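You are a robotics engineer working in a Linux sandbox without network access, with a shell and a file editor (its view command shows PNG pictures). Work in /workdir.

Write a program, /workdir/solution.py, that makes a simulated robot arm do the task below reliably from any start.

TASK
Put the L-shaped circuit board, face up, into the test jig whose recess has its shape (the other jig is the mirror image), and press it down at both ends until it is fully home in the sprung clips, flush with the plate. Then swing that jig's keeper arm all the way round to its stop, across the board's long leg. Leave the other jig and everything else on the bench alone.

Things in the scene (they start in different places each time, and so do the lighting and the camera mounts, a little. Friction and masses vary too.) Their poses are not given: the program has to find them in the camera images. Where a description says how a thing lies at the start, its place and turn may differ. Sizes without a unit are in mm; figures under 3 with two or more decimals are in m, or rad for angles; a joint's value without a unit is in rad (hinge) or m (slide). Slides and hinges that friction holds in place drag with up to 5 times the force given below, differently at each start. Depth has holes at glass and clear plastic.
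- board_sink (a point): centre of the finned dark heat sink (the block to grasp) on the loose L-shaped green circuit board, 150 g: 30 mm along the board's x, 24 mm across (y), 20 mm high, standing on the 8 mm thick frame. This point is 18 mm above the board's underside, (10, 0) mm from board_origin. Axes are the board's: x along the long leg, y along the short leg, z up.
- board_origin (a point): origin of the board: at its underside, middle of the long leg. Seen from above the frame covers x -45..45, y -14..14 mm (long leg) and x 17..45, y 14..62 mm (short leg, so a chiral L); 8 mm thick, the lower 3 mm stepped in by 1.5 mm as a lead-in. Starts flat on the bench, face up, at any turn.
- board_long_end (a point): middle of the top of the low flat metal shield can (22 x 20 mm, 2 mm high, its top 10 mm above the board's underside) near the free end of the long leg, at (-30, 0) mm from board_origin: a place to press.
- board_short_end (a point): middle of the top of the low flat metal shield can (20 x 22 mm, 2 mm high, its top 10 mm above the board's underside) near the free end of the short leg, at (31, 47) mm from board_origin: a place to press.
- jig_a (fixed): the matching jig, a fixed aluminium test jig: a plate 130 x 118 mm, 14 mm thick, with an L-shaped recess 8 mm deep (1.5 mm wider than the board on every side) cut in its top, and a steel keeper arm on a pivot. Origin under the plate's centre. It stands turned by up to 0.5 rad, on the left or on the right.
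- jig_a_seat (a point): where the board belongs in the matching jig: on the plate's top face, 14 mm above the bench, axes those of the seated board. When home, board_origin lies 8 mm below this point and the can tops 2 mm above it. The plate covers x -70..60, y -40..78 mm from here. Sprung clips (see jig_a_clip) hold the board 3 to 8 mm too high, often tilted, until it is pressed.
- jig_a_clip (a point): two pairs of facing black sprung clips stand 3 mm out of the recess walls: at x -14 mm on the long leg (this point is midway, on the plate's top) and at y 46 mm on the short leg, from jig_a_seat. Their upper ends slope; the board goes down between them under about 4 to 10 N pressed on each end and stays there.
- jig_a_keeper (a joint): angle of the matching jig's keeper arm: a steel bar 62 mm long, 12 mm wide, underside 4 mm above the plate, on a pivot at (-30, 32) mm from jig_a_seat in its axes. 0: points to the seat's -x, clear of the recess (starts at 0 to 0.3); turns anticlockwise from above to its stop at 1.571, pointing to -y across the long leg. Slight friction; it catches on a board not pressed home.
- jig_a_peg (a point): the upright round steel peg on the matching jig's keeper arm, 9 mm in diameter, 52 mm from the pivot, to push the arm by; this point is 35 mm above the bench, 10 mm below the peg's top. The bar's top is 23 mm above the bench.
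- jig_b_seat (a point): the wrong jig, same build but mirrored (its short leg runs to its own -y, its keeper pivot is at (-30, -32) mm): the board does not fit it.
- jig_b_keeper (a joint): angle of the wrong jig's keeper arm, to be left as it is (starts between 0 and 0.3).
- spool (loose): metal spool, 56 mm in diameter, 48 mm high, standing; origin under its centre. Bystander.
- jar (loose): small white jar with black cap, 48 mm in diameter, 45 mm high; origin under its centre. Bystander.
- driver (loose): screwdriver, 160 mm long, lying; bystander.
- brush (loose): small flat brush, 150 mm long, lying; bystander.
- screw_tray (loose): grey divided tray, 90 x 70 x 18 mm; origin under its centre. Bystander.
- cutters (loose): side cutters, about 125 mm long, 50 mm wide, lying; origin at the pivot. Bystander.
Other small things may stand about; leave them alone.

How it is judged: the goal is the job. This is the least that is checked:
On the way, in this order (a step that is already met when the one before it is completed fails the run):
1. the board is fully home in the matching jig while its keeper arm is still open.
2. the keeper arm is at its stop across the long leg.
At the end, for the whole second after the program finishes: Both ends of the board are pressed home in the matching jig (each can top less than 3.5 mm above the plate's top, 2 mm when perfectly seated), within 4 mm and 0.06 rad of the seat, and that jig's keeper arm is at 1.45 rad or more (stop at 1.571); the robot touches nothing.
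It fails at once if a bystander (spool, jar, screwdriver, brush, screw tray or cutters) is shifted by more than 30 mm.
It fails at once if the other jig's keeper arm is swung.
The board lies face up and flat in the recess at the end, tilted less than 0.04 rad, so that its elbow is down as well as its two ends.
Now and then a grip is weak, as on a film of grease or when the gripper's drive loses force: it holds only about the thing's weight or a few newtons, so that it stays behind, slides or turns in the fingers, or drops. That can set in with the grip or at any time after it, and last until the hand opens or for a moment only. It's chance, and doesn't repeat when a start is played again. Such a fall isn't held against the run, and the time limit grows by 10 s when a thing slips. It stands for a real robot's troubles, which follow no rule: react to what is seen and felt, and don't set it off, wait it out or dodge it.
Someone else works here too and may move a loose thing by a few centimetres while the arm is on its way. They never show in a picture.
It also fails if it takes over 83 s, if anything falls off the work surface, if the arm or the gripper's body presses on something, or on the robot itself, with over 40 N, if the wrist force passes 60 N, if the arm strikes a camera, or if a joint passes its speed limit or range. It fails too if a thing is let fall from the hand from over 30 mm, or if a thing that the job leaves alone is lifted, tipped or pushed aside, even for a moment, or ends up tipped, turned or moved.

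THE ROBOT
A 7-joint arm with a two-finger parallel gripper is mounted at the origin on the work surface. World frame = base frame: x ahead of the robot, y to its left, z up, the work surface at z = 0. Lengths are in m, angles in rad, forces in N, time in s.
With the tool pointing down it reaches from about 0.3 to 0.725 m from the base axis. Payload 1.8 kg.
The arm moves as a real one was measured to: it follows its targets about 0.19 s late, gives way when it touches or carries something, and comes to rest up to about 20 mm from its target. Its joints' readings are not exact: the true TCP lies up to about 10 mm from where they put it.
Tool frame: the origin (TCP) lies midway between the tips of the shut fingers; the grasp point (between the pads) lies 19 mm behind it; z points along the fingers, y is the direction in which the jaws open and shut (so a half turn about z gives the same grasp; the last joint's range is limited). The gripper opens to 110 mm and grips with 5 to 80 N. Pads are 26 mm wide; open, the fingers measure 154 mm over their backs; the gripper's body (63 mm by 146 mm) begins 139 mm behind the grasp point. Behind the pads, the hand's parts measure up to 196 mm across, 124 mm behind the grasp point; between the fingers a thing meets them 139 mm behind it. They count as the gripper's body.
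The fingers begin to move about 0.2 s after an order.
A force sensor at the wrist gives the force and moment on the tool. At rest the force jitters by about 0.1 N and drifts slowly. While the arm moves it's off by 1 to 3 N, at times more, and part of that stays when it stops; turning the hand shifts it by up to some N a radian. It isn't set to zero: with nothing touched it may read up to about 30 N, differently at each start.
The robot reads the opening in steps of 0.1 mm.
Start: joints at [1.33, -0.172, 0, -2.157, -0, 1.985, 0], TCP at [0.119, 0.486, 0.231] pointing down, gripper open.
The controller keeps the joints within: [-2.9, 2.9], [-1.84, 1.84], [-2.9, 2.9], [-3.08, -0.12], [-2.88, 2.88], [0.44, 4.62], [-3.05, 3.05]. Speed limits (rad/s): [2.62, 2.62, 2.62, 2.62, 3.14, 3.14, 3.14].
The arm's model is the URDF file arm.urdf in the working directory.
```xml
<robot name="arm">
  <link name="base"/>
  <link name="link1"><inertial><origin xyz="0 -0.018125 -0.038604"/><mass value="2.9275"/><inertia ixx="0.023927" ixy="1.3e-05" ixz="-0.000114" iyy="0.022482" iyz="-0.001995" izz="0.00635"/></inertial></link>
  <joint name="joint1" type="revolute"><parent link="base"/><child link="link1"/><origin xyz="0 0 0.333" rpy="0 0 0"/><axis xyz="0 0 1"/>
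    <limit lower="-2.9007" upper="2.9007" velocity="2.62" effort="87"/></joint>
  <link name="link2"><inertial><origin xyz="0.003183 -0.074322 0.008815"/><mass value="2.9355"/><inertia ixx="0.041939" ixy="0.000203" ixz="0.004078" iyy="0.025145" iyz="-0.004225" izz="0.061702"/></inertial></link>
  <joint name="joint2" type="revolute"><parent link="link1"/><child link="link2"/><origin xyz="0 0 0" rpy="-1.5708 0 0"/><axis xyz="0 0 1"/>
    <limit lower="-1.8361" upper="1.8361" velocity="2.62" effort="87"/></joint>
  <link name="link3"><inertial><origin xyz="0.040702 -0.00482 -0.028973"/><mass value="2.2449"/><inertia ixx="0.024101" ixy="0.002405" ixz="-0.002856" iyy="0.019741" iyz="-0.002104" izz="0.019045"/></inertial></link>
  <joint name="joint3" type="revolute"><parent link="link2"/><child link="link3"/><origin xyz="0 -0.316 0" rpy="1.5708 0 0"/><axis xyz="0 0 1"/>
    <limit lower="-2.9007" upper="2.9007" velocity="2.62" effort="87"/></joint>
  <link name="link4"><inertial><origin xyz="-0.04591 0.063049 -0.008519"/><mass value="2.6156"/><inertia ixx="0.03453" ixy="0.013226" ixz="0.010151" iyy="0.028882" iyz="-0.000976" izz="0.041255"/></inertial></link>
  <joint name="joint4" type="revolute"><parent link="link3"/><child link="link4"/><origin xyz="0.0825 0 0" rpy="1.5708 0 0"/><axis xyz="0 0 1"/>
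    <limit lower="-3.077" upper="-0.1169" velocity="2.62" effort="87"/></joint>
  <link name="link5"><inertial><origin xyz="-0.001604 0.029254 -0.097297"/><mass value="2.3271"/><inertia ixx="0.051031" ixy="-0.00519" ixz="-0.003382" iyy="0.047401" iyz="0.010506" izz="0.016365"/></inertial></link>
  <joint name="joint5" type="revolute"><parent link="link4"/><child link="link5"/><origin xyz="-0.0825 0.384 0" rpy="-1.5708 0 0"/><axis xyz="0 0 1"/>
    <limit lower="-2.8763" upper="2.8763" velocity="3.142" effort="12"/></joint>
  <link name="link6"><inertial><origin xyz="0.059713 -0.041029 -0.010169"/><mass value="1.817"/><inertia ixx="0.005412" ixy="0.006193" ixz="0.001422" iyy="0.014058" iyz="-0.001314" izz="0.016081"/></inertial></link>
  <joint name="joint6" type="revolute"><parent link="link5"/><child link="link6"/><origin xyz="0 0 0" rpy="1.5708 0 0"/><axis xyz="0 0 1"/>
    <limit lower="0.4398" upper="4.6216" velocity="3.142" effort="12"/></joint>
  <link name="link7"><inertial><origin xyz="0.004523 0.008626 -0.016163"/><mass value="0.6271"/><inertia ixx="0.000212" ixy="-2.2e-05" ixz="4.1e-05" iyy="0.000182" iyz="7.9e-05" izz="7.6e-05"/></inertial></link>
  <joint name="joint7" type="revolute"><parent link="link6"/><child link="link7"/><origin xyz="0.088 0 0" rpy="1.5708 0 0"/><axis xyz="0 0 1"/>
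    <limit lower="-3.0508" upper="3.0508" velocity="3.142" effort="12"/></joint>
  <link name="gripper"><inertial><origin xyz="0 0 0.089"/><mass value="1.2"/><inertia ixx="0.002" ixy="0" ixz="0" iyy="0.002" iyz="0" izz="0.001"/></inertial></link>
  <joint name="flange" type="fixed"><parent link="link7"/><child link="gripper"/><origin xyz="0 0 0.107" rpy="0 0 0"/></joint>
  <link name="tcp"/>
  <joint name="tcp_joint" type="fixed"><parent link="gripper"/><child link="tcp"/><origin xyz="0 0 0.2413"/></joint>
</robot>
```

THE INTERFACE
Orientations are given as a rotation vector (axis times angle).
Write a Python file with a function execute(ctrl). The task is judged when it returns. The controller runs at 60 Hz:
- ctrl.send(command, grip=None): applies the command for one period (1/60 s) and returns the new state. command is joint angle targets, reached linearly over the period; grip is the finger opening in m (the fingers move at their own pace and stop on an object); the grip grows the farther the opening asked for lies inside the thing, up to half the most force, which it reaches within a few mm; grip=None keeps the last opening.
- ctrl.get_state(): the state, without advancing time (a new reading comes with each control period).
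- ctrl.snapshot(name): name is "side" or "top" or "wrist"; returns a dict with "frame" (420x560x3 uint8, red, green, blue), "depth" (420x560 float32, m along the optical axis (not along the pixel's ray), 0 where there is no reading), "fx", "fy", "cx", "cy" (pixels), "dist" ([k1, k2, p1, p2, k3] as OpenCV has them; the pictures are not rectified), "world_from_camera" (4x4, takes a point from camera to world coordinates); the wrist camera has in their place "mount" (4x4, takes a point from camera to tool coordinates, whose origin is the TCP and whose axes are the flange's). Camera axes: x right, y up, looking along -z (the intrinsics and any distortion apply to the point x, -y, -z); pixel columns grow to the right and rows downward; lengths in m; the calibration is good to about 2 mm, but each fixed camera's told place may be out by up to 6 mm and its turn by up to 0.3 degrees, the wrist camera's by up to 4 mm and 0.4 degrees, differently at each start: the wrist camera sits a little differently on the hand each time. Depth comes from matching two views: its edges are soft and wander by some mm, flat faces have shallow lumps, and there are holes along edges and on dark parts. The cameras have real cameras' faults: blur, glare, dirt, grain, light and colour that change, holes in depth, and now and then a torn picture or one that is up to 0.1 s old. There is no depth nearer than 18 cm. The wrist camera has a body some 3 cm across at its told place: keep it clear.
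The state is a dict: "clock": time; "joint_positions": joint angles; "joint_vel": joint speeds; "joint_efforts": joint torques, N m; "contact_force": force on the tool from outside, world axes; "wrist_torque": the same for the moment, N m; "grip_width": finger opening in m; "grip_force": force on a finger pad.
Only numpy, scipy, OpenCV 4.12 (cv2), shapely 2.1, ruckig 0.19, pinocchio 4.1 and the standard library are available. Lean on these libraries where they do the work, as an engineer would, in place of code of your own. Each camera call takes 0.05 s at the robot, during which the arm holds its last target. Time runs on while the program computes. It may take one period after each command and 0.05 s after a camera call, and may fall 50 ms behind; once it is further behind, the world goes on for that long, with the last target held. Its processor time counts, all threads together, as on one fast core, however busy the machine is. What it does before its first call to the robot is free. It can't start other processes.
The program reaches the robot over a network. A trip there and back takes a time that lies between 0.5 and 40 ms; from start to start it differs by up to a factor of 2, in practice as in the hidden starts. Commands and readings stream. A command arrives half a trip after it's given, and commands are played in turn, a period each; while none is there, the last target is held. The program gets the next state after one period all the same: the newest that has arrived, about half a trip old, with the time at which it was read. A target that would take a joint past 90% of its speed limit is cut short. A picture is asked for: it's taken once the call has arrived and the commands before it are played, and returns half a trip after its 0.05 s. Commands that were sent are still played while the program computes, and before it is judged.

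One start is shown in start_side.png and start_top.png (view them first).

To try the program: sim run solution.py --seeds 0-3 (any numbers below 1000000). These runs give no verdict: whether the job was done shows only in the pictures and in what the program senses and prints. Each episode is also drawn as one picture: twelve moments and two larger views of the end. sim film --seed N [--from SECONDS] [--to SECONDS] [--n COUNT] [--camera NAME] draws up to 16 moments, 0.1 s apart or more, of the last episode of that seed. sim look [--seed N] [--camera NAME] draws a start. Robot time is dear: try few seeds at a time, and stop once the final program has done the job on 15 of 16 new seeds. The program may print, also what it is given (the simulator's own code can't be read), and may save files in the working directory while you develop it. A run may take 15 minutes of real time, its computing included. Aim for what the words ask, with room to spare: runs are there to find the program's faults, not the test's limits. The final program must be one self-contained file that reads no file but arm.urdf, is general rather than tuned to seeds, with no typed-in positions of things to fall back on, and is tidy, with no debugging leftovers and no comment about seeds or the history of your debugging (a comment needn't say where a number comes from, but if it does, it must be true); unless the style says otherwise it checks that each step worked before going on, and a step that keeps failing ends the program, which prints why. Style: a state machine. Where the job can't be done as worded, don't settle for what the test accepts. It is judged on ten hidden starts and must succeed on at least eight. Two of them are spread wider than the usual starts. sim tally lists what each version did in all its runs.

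View /workdir/start_side.png

View /workdir/start_top.png

```bash
cd /workdir; ls -la; sim --help; sim run --help; sim look --help; sim film --help; nproc; python -V
```

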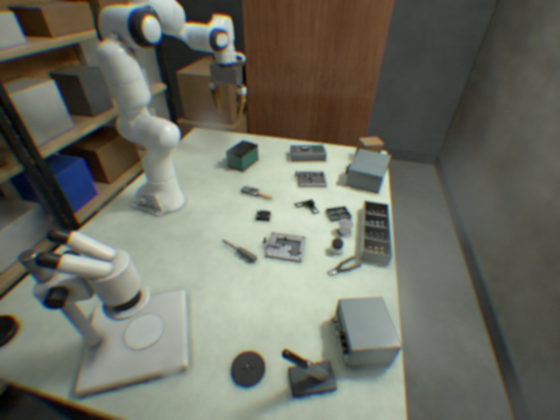

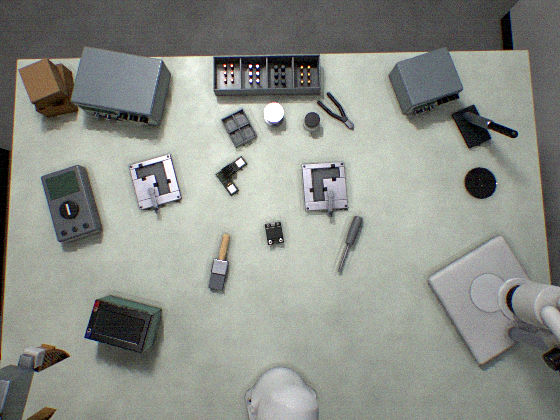

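```text
total 764
drwxr-xr-x  3 agent agent   4096 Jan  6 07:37 .
drwxr-xr-x 23 root  root    4096 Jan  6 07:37 ..
-rw-r--r--  1 agent agent   3548 Jan  1  1970 arm.urdf
drwxr-xr-x  2 agent agent   4096 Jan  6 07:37 pics
-rw-r--r--  1 agent agent 283463 Jan  1  1970 start_side.png
-rw-r--r--  1 agent agent 477576 Jan  1  1970 start_top.png
usage: sim [-h] {run,look,film,tally} ...

positional arguments:
  {run,look,film,tally}

options:
  -h, --help            show this help message and exit
usage: sim run [-h] [--seeds SEEDS] [--film] program

positional arguments:
  program

options:
  -h, --help     show this help message and exit
  --seeds SEEDS
  --film
usage: sim look [-h] [--seed SEED] [--camera CAMERA]

options:
  -h, --help       show this help message and exit
  --seed SEED
  --camera CAMERA
usage: sim film [-h] [--seed SEED] [--from START] [--to STOP] [--n N]
                [--camera CAMERA]

options:
  -h, --help       show this help message and exit
  --seed SEED
  --from START
  --to STOP
  --n N
  --camera CAMERA
4
Python 3.13.15
```

```bash
cd /workdir; mkdir -p dev data; cat > dev/probe0.py <<'E'
import numpy as np, pickle, time
def execute(ctrl):
    s=ctrl.get_state(); print(s)
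    d={n:ctrl.snapshot(n) for n in ("top","side","wrist")}
    for n in d: print(n,{k:v for k,v in d[n].items() if k not in("frame","depth")})
    pickle.dump((s,d),open("/workdir/data/p0.pkl","wb"))
E
sim run dev/probe0.py --seeds 0; ls pics data; for s in 1 2 3 4 5 6; do sim look --seed $s --camera top; done; sim tally
```

```text
seed 0: ran (1.49 s)
  peaks (forces smoothed over 0.04 s; joint_speed as a share of its limit): {'wrist_N': 0.04, 'joint_speed': 0.0}
  printed:
    {'clock': 0.0, 'joint_positions': array([ 1.32998786e+00, -1.67599227e-01,  2.34058924e-05, -2.15704889e+00,
            5.67183476e-08,  1.98527086e+00,  2.32329867e-05]), 'joint_vel': array([-0.00139194, -0.00128958, -0.00139271, -0.00063345,  0.00049293,
            0.00215503,  0.0005101 ]), 'joint_efforts': array([ -0.03148705, -27.94427671,  -0.14077968,  25.49346239,
             0.74392838,   2.72536236,   0.04113854]), 'contact_force': array([ 2.54536277,  4.7621631 , -7.96832859]), 'wrist_torque': array([ 0.12538432, -0.16174096, -0.06017165]), 'grip_force': 0.0, 'grip_width': 0.11055000000000001}
    top {'fx': 428.39124999999996, 'fy': 428.39124999999996, 'cx': 276.79625000000004, 'cy': 189.97875, 'dist': array([0., 0., 0., 0., 0.]), 'world_from_camera': array([[-0.00733311,  0.99235506, -0.12319767,  0.39385445],
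           [-0.99997125, -0.0070395 ,  0.00281838, -0.01434728],
           [ 0.00192958,  0.1232148 ,  0.99237815,  1.18576538],
           [ 0.        ,  0.        ,  0.        ,  1.        ]])}
    side {'fx': 293.0, 'fy': 293.0, 'cx': 283.25, 'cy': 209.5, 'dist': array([-0.0212,  0.    ,  0.    ,  0.    ,  0.    ]), 'world_from_camera': array([[ 0.97865773, -0.1367218 ,  0.15341514,  0.70953187],
           [ 0.20535985,  0.62340783, -0.75444683, -0.8727188 ],
           [ 0.00750912,  0.76985053,  0.63818005,  0.77870552],
           [ 0.        ,  0.        ,  0.        ,  1.        ]])}
    wrist {'fx': 344.28625, 'fy': 343.76125, 'cx': 277.84625, 'cy': 206.6825, 'dist': array([-0.05395,  0.05936, -0.00029,  0.0005 , -0.01968]), 'mount': array([[-9.98325502e-04,  9.79837438e-01,  1.99793890e-01,
             6.57098995e-02],
           [ 9.99999233e-01,  1.12457956e-03, -5.18436369e-04,
             3.11679820e-03],
           [-7.32667489e-04,  1.99793219e-01, -9.79837809e-01,
            -2.22528871e-01],
           [ 0.00000000e+00,  0.00000000e+00,  0.00000000e+00,
             1.00000000e+00]])}
1 run
data:
p0.pkl

pics:
picture: /workdir/pics/look_1.png
picture: /workdir/pics/look_2.png
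picture: /workdir/pics/look_3.png
picture: /workdir/pics/look_4.png
picture: /workdir/pics/look_5.png
picture: /workdir/pics/look_6.png
version 1, dev/probe0.py: 1 runs, on seeds 0; peak wrist force 0 N, highest fall 0 mm, largest shift of a thing to be left alone 0 mm
The program as it stands hasn't run.
```

```bash
cd /workdir; cat > dev/mosaic.py <<'E'
import cv2,sys,numpy as np
out,cols=sys.argv[1],int(sys.argv[2]); ims=[cv2.imread(f) for f in sys.argv[3:]]
while len(ims)%cols: ims.append(ims[0]*0)
cv2.imwrite(out,np.vstack([np.hstack(ims[i:i+cols]) for i in range(0,len(ims),cols)]))
E
python dev/mosaic.py data/m.png 3 pics/look_[1-6].png
python - <<'E'
import pickle,cv2,numpy as np
s,d=pickle.load(open('data/p0.pkl','rb'))
t=d['top'];D=t['depth'];v,u=np.mgrid[:420,:560]
P=np.stack([(u-t['cx'])/t['fx']*D,-(v-t['cy'])/t['fy']*D,-D],-1)@t['world_from_camera'][:3,:3].T+t['world_from_camera'][:3,3]
z=P[...,2];zi=cv2.applyColorMap(np.clip((z+.01)/.06*255,0,255).astype('u1'),cv2.COLORMAP_TURBO);zi[D==0]=0
f=t['frame'][...,::-1]
a=np.vstack([cv2.resize(x[70:300,80:440],None,fx=3.5,fy=3.5,interpolation=cv2.INTER_CUBIC) for x in (f,zi)])
cv2.imwrite('data/a.png',a)
cv2.imwrite('data/b.png',np.hstack([d['wrist']['frame'][...,::-1],d['side']['frame'][...,::-1]]))
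E
```

View /workdir/data/m.png

View /workdir/data/a.png

View /workdir/data/b.png

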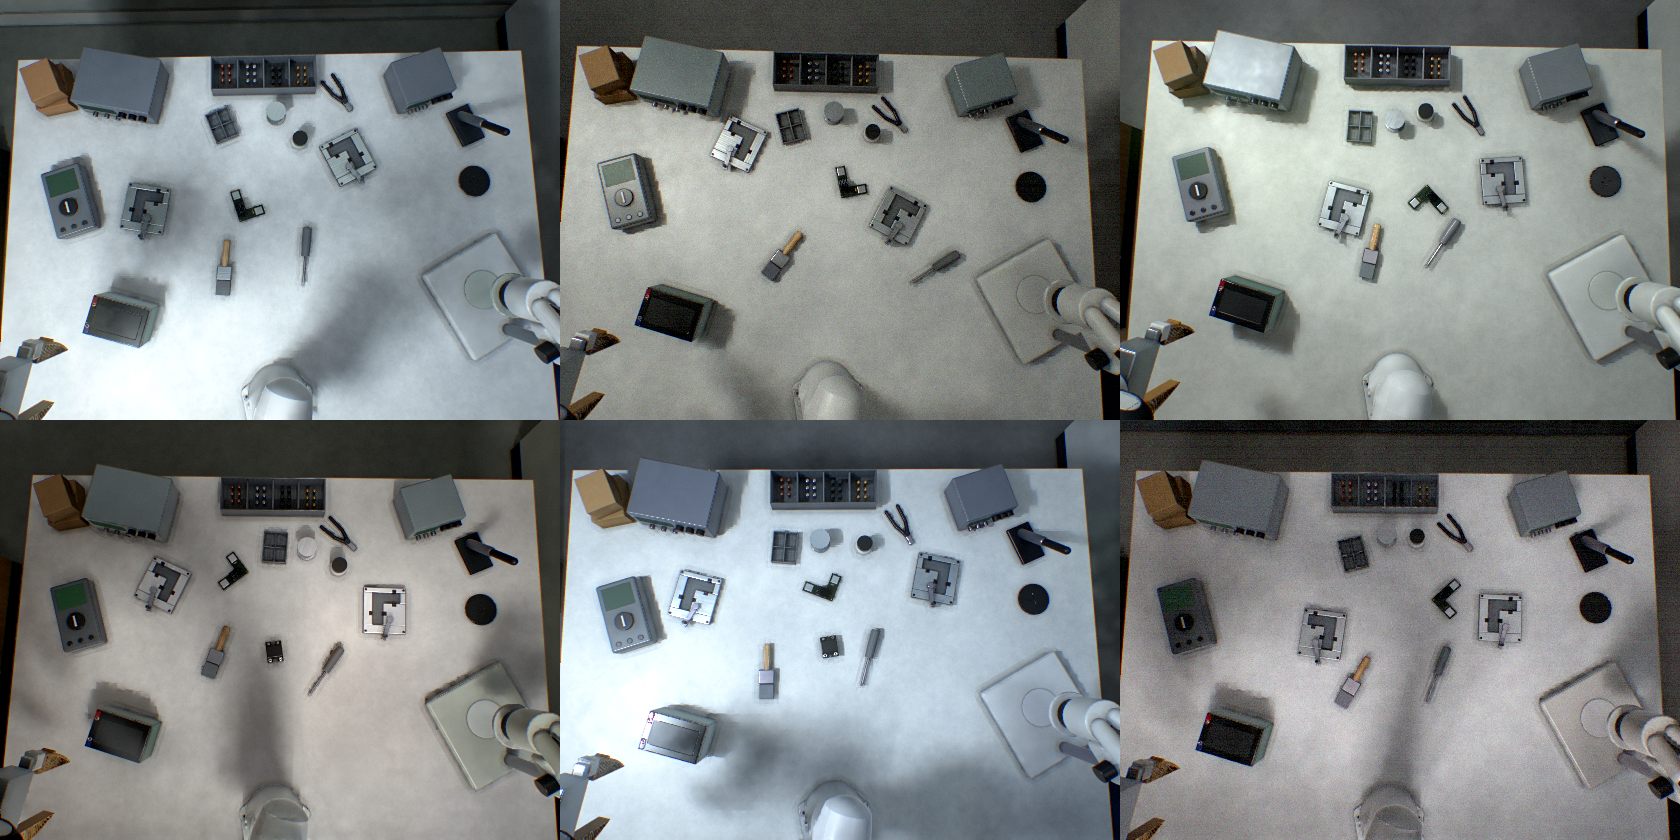

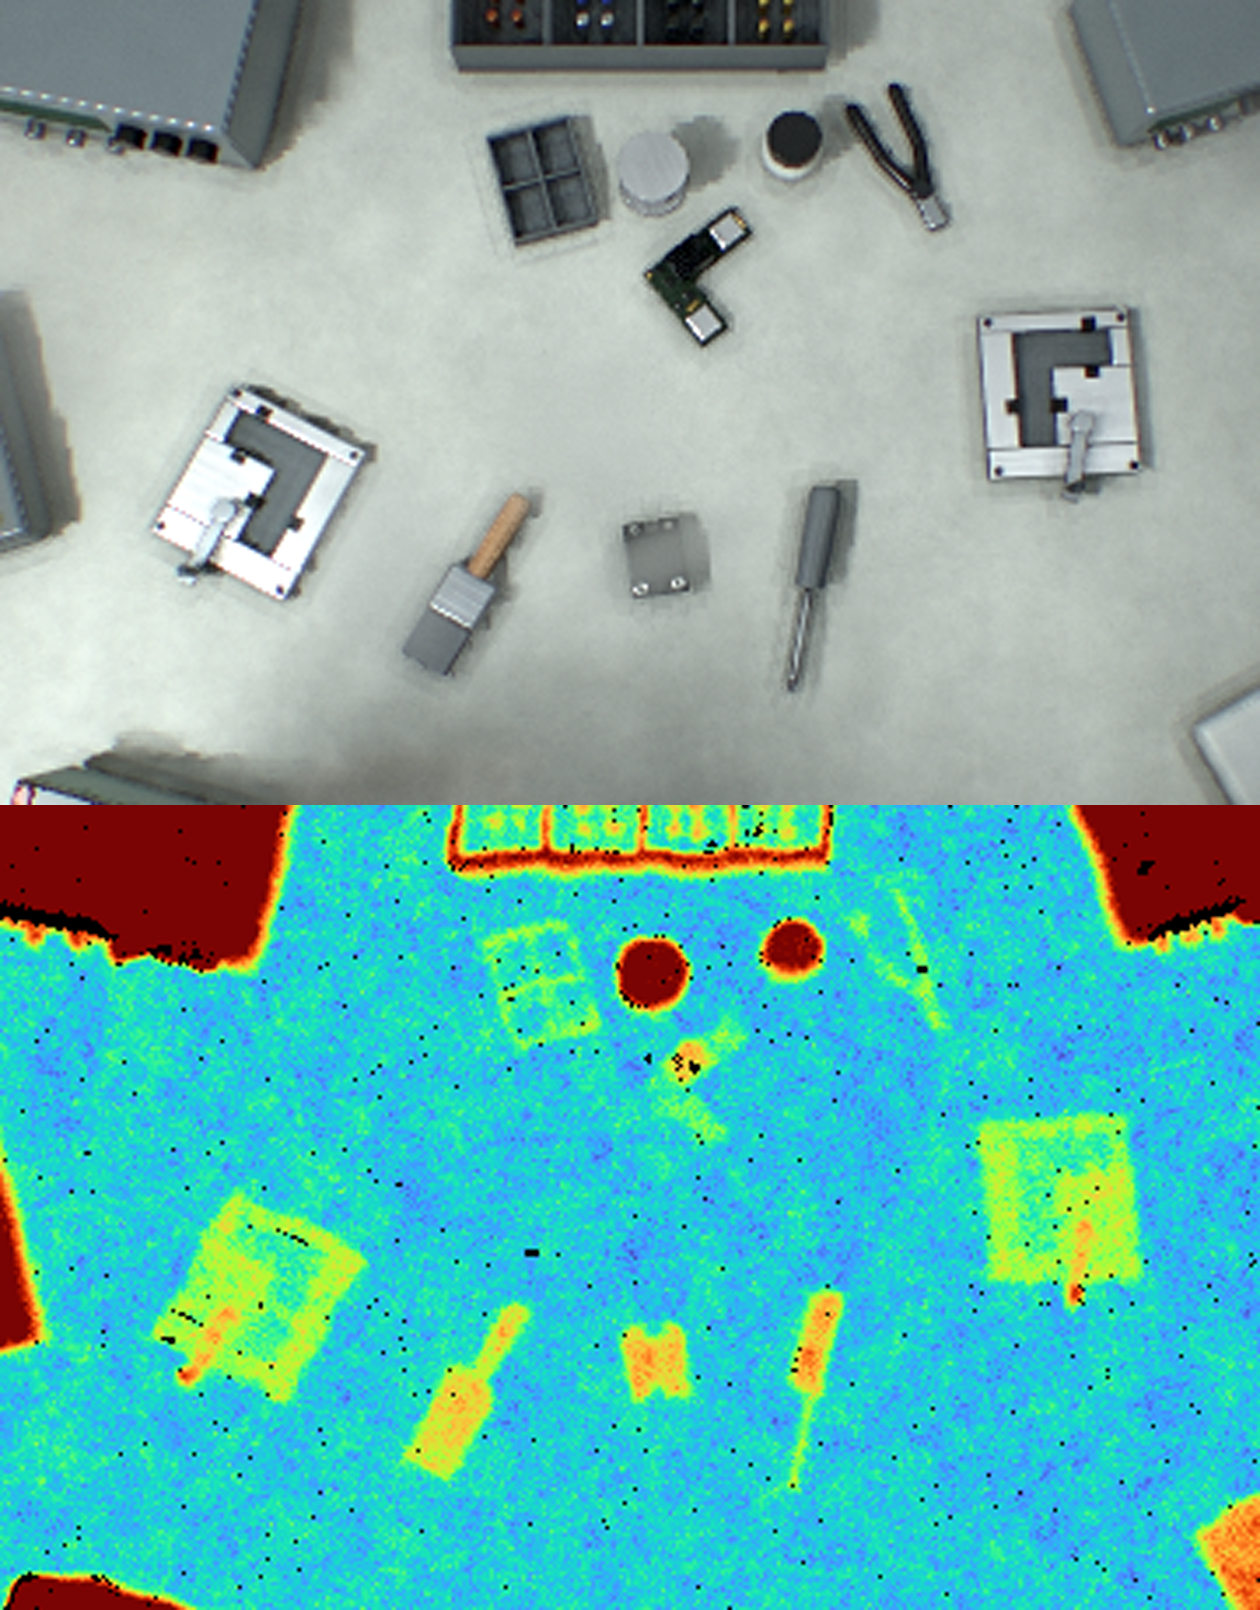

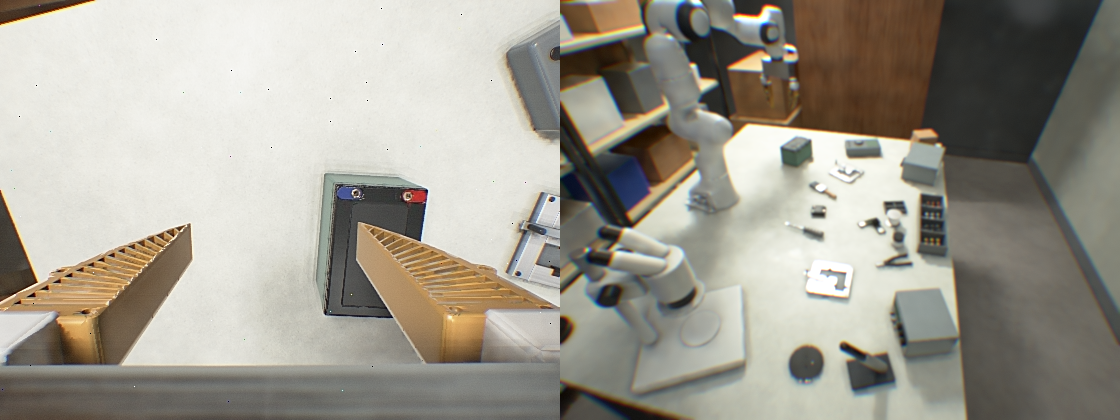

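```bash
cd /workdir; cat > dev/kin.py <<'E'
import numpy as np, pinocchio as pin
M=pin.buildModelFromUrdf("/workdir/arm.urdf"); D=M.createData(); F=M.getFrameId("tcp")
def fk(q):
    pin.framesForwardKinematics(M,D,q); return D.oMf[F].homogeneous.copy()
def down(y):
    c,s=np.cos(y),np.sin(y); return np.array([[c,s,0],[s,-c,0],[0,0,-1.]])
def ik(p,yaw,q,q3=0,n=8):
    q=q.copy()
    for _ in range(n):
        T=fk(q); e=np.r_[p-T[:3,3],pin.log3(down(yaw)@T[:3,:3].T),q3-q[2]]
        J=np.vstack([pin.computeFrameJacobian(M,D,q,F,pin.LOCAL_WORLD_ALIGNED),np.eye(7)[2]])
        q+=np.linalg.solve(J,e)
    return q
E
python - <<'E'
import sys;sys.path.insert(0,'dev')
from kin import *
import pickle
for p in ([.45,0,.01],[.55,0,.01],[.65,0,.01],[.6,0,.1]):
    q=np.array([0,.3,0,-2,0,2.3,0.])
    for q3 in (0,.2,.4,.6):
        q=ik(np.array(p),0,q,q3,30);print(p,q3,q.round(2))
s,d=pickle.load(open('data/p0.pkl','rb'));t=d['top']
for n,(x,y) in dict(board=(685,262),jl=(265,490),jr=(1060,395)).items():
    u,v=80+x/3.5,70+y/3.5;D_=np.median(t['depth'][int(v)-3:int(v)+3,int(u)-3:int(u)+3])
    print(n,t['world_from_camera']@[(u-t['cx'])/t['fx']*D_,-(v-t['cy'])/t['fy']*D_,-D_,1])
E
```

```text
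[0.45, 0, 0.01] 0 [-0.    0.04  0.   -2.57 -0.    2.6   0.  ]
[0.45, 0, 0.01] 0.2 [-0.2   0.04  0.2  -2.57 -0.01  2.6   0.01]
[0.45, 0, 0.01] 0.4 [-0.4   0.04  0.4  -2.57 -0.03  2.6   0.02]
[0.45, 0, 0.01] 0.6 [-0.61  0.05  0.6  -2.57 -0.05  2.6   0.04]
[0.55, 0, 0.01] 0 [-0.    0.27  0.   -2.22 -0.    2.49  0.  ]
[0.55, 0, 0.01] 0.2 [-0.2   0.28  0.2  -2.22 -0.09  2.49  0.06]
[0.55, 0, 0.01] 0.4 [-0.4   0.3   0.4  -2.22 -0.19  2.48  0.13]
[0.55, 0, 0.01] 0.6 [-0.6   0.33  0.6  -2.21 -0.3   2.47  0.21]
[0.65, 0, 0.01] 0 [-0.    0.52  0.   -1.82 -0.    2.34  0.  ]
[0.65, 0, 0.01] 0.2 [-0.18  0.53  0.2  -1.82 -0.14  2.33  0.09]
[0.65, 0, 0.01] 0.4 [-0.36  0.56  0.4  -1.81 -0.29  2.32  0.18]
[0.65, 0, 0.01] 0.6 [-0.54  0.62  0.6  -1.8  -0.44  2.28  0.27]
[0.6, 0, 0.1] 0 [-0.    0.25  0.   -1.98 -0.    2.23  0.  ]
[0.6, 0, 0.1] 0.2 [-0.19  0.25  0.2  -1.98 -0.06  2.23  0.04]
[0.6, 0, 0.1] 0.4 [-0.38  0.27  0.4  -1.98 -0.13  2.23  0.09]
[0.6, 0, 0.1] 0.6 [-0.57  0.3   0.6  -1.98 -0.21  2.22  0.14]
board [ 0.66269369 -0.0155682   0.0296063   1.        ]
jl [0.4860671  0.31310146 0.01845505 1.        ]
jr [ 0.55648156 -0.30981884  0.0182443   1.        ]
```

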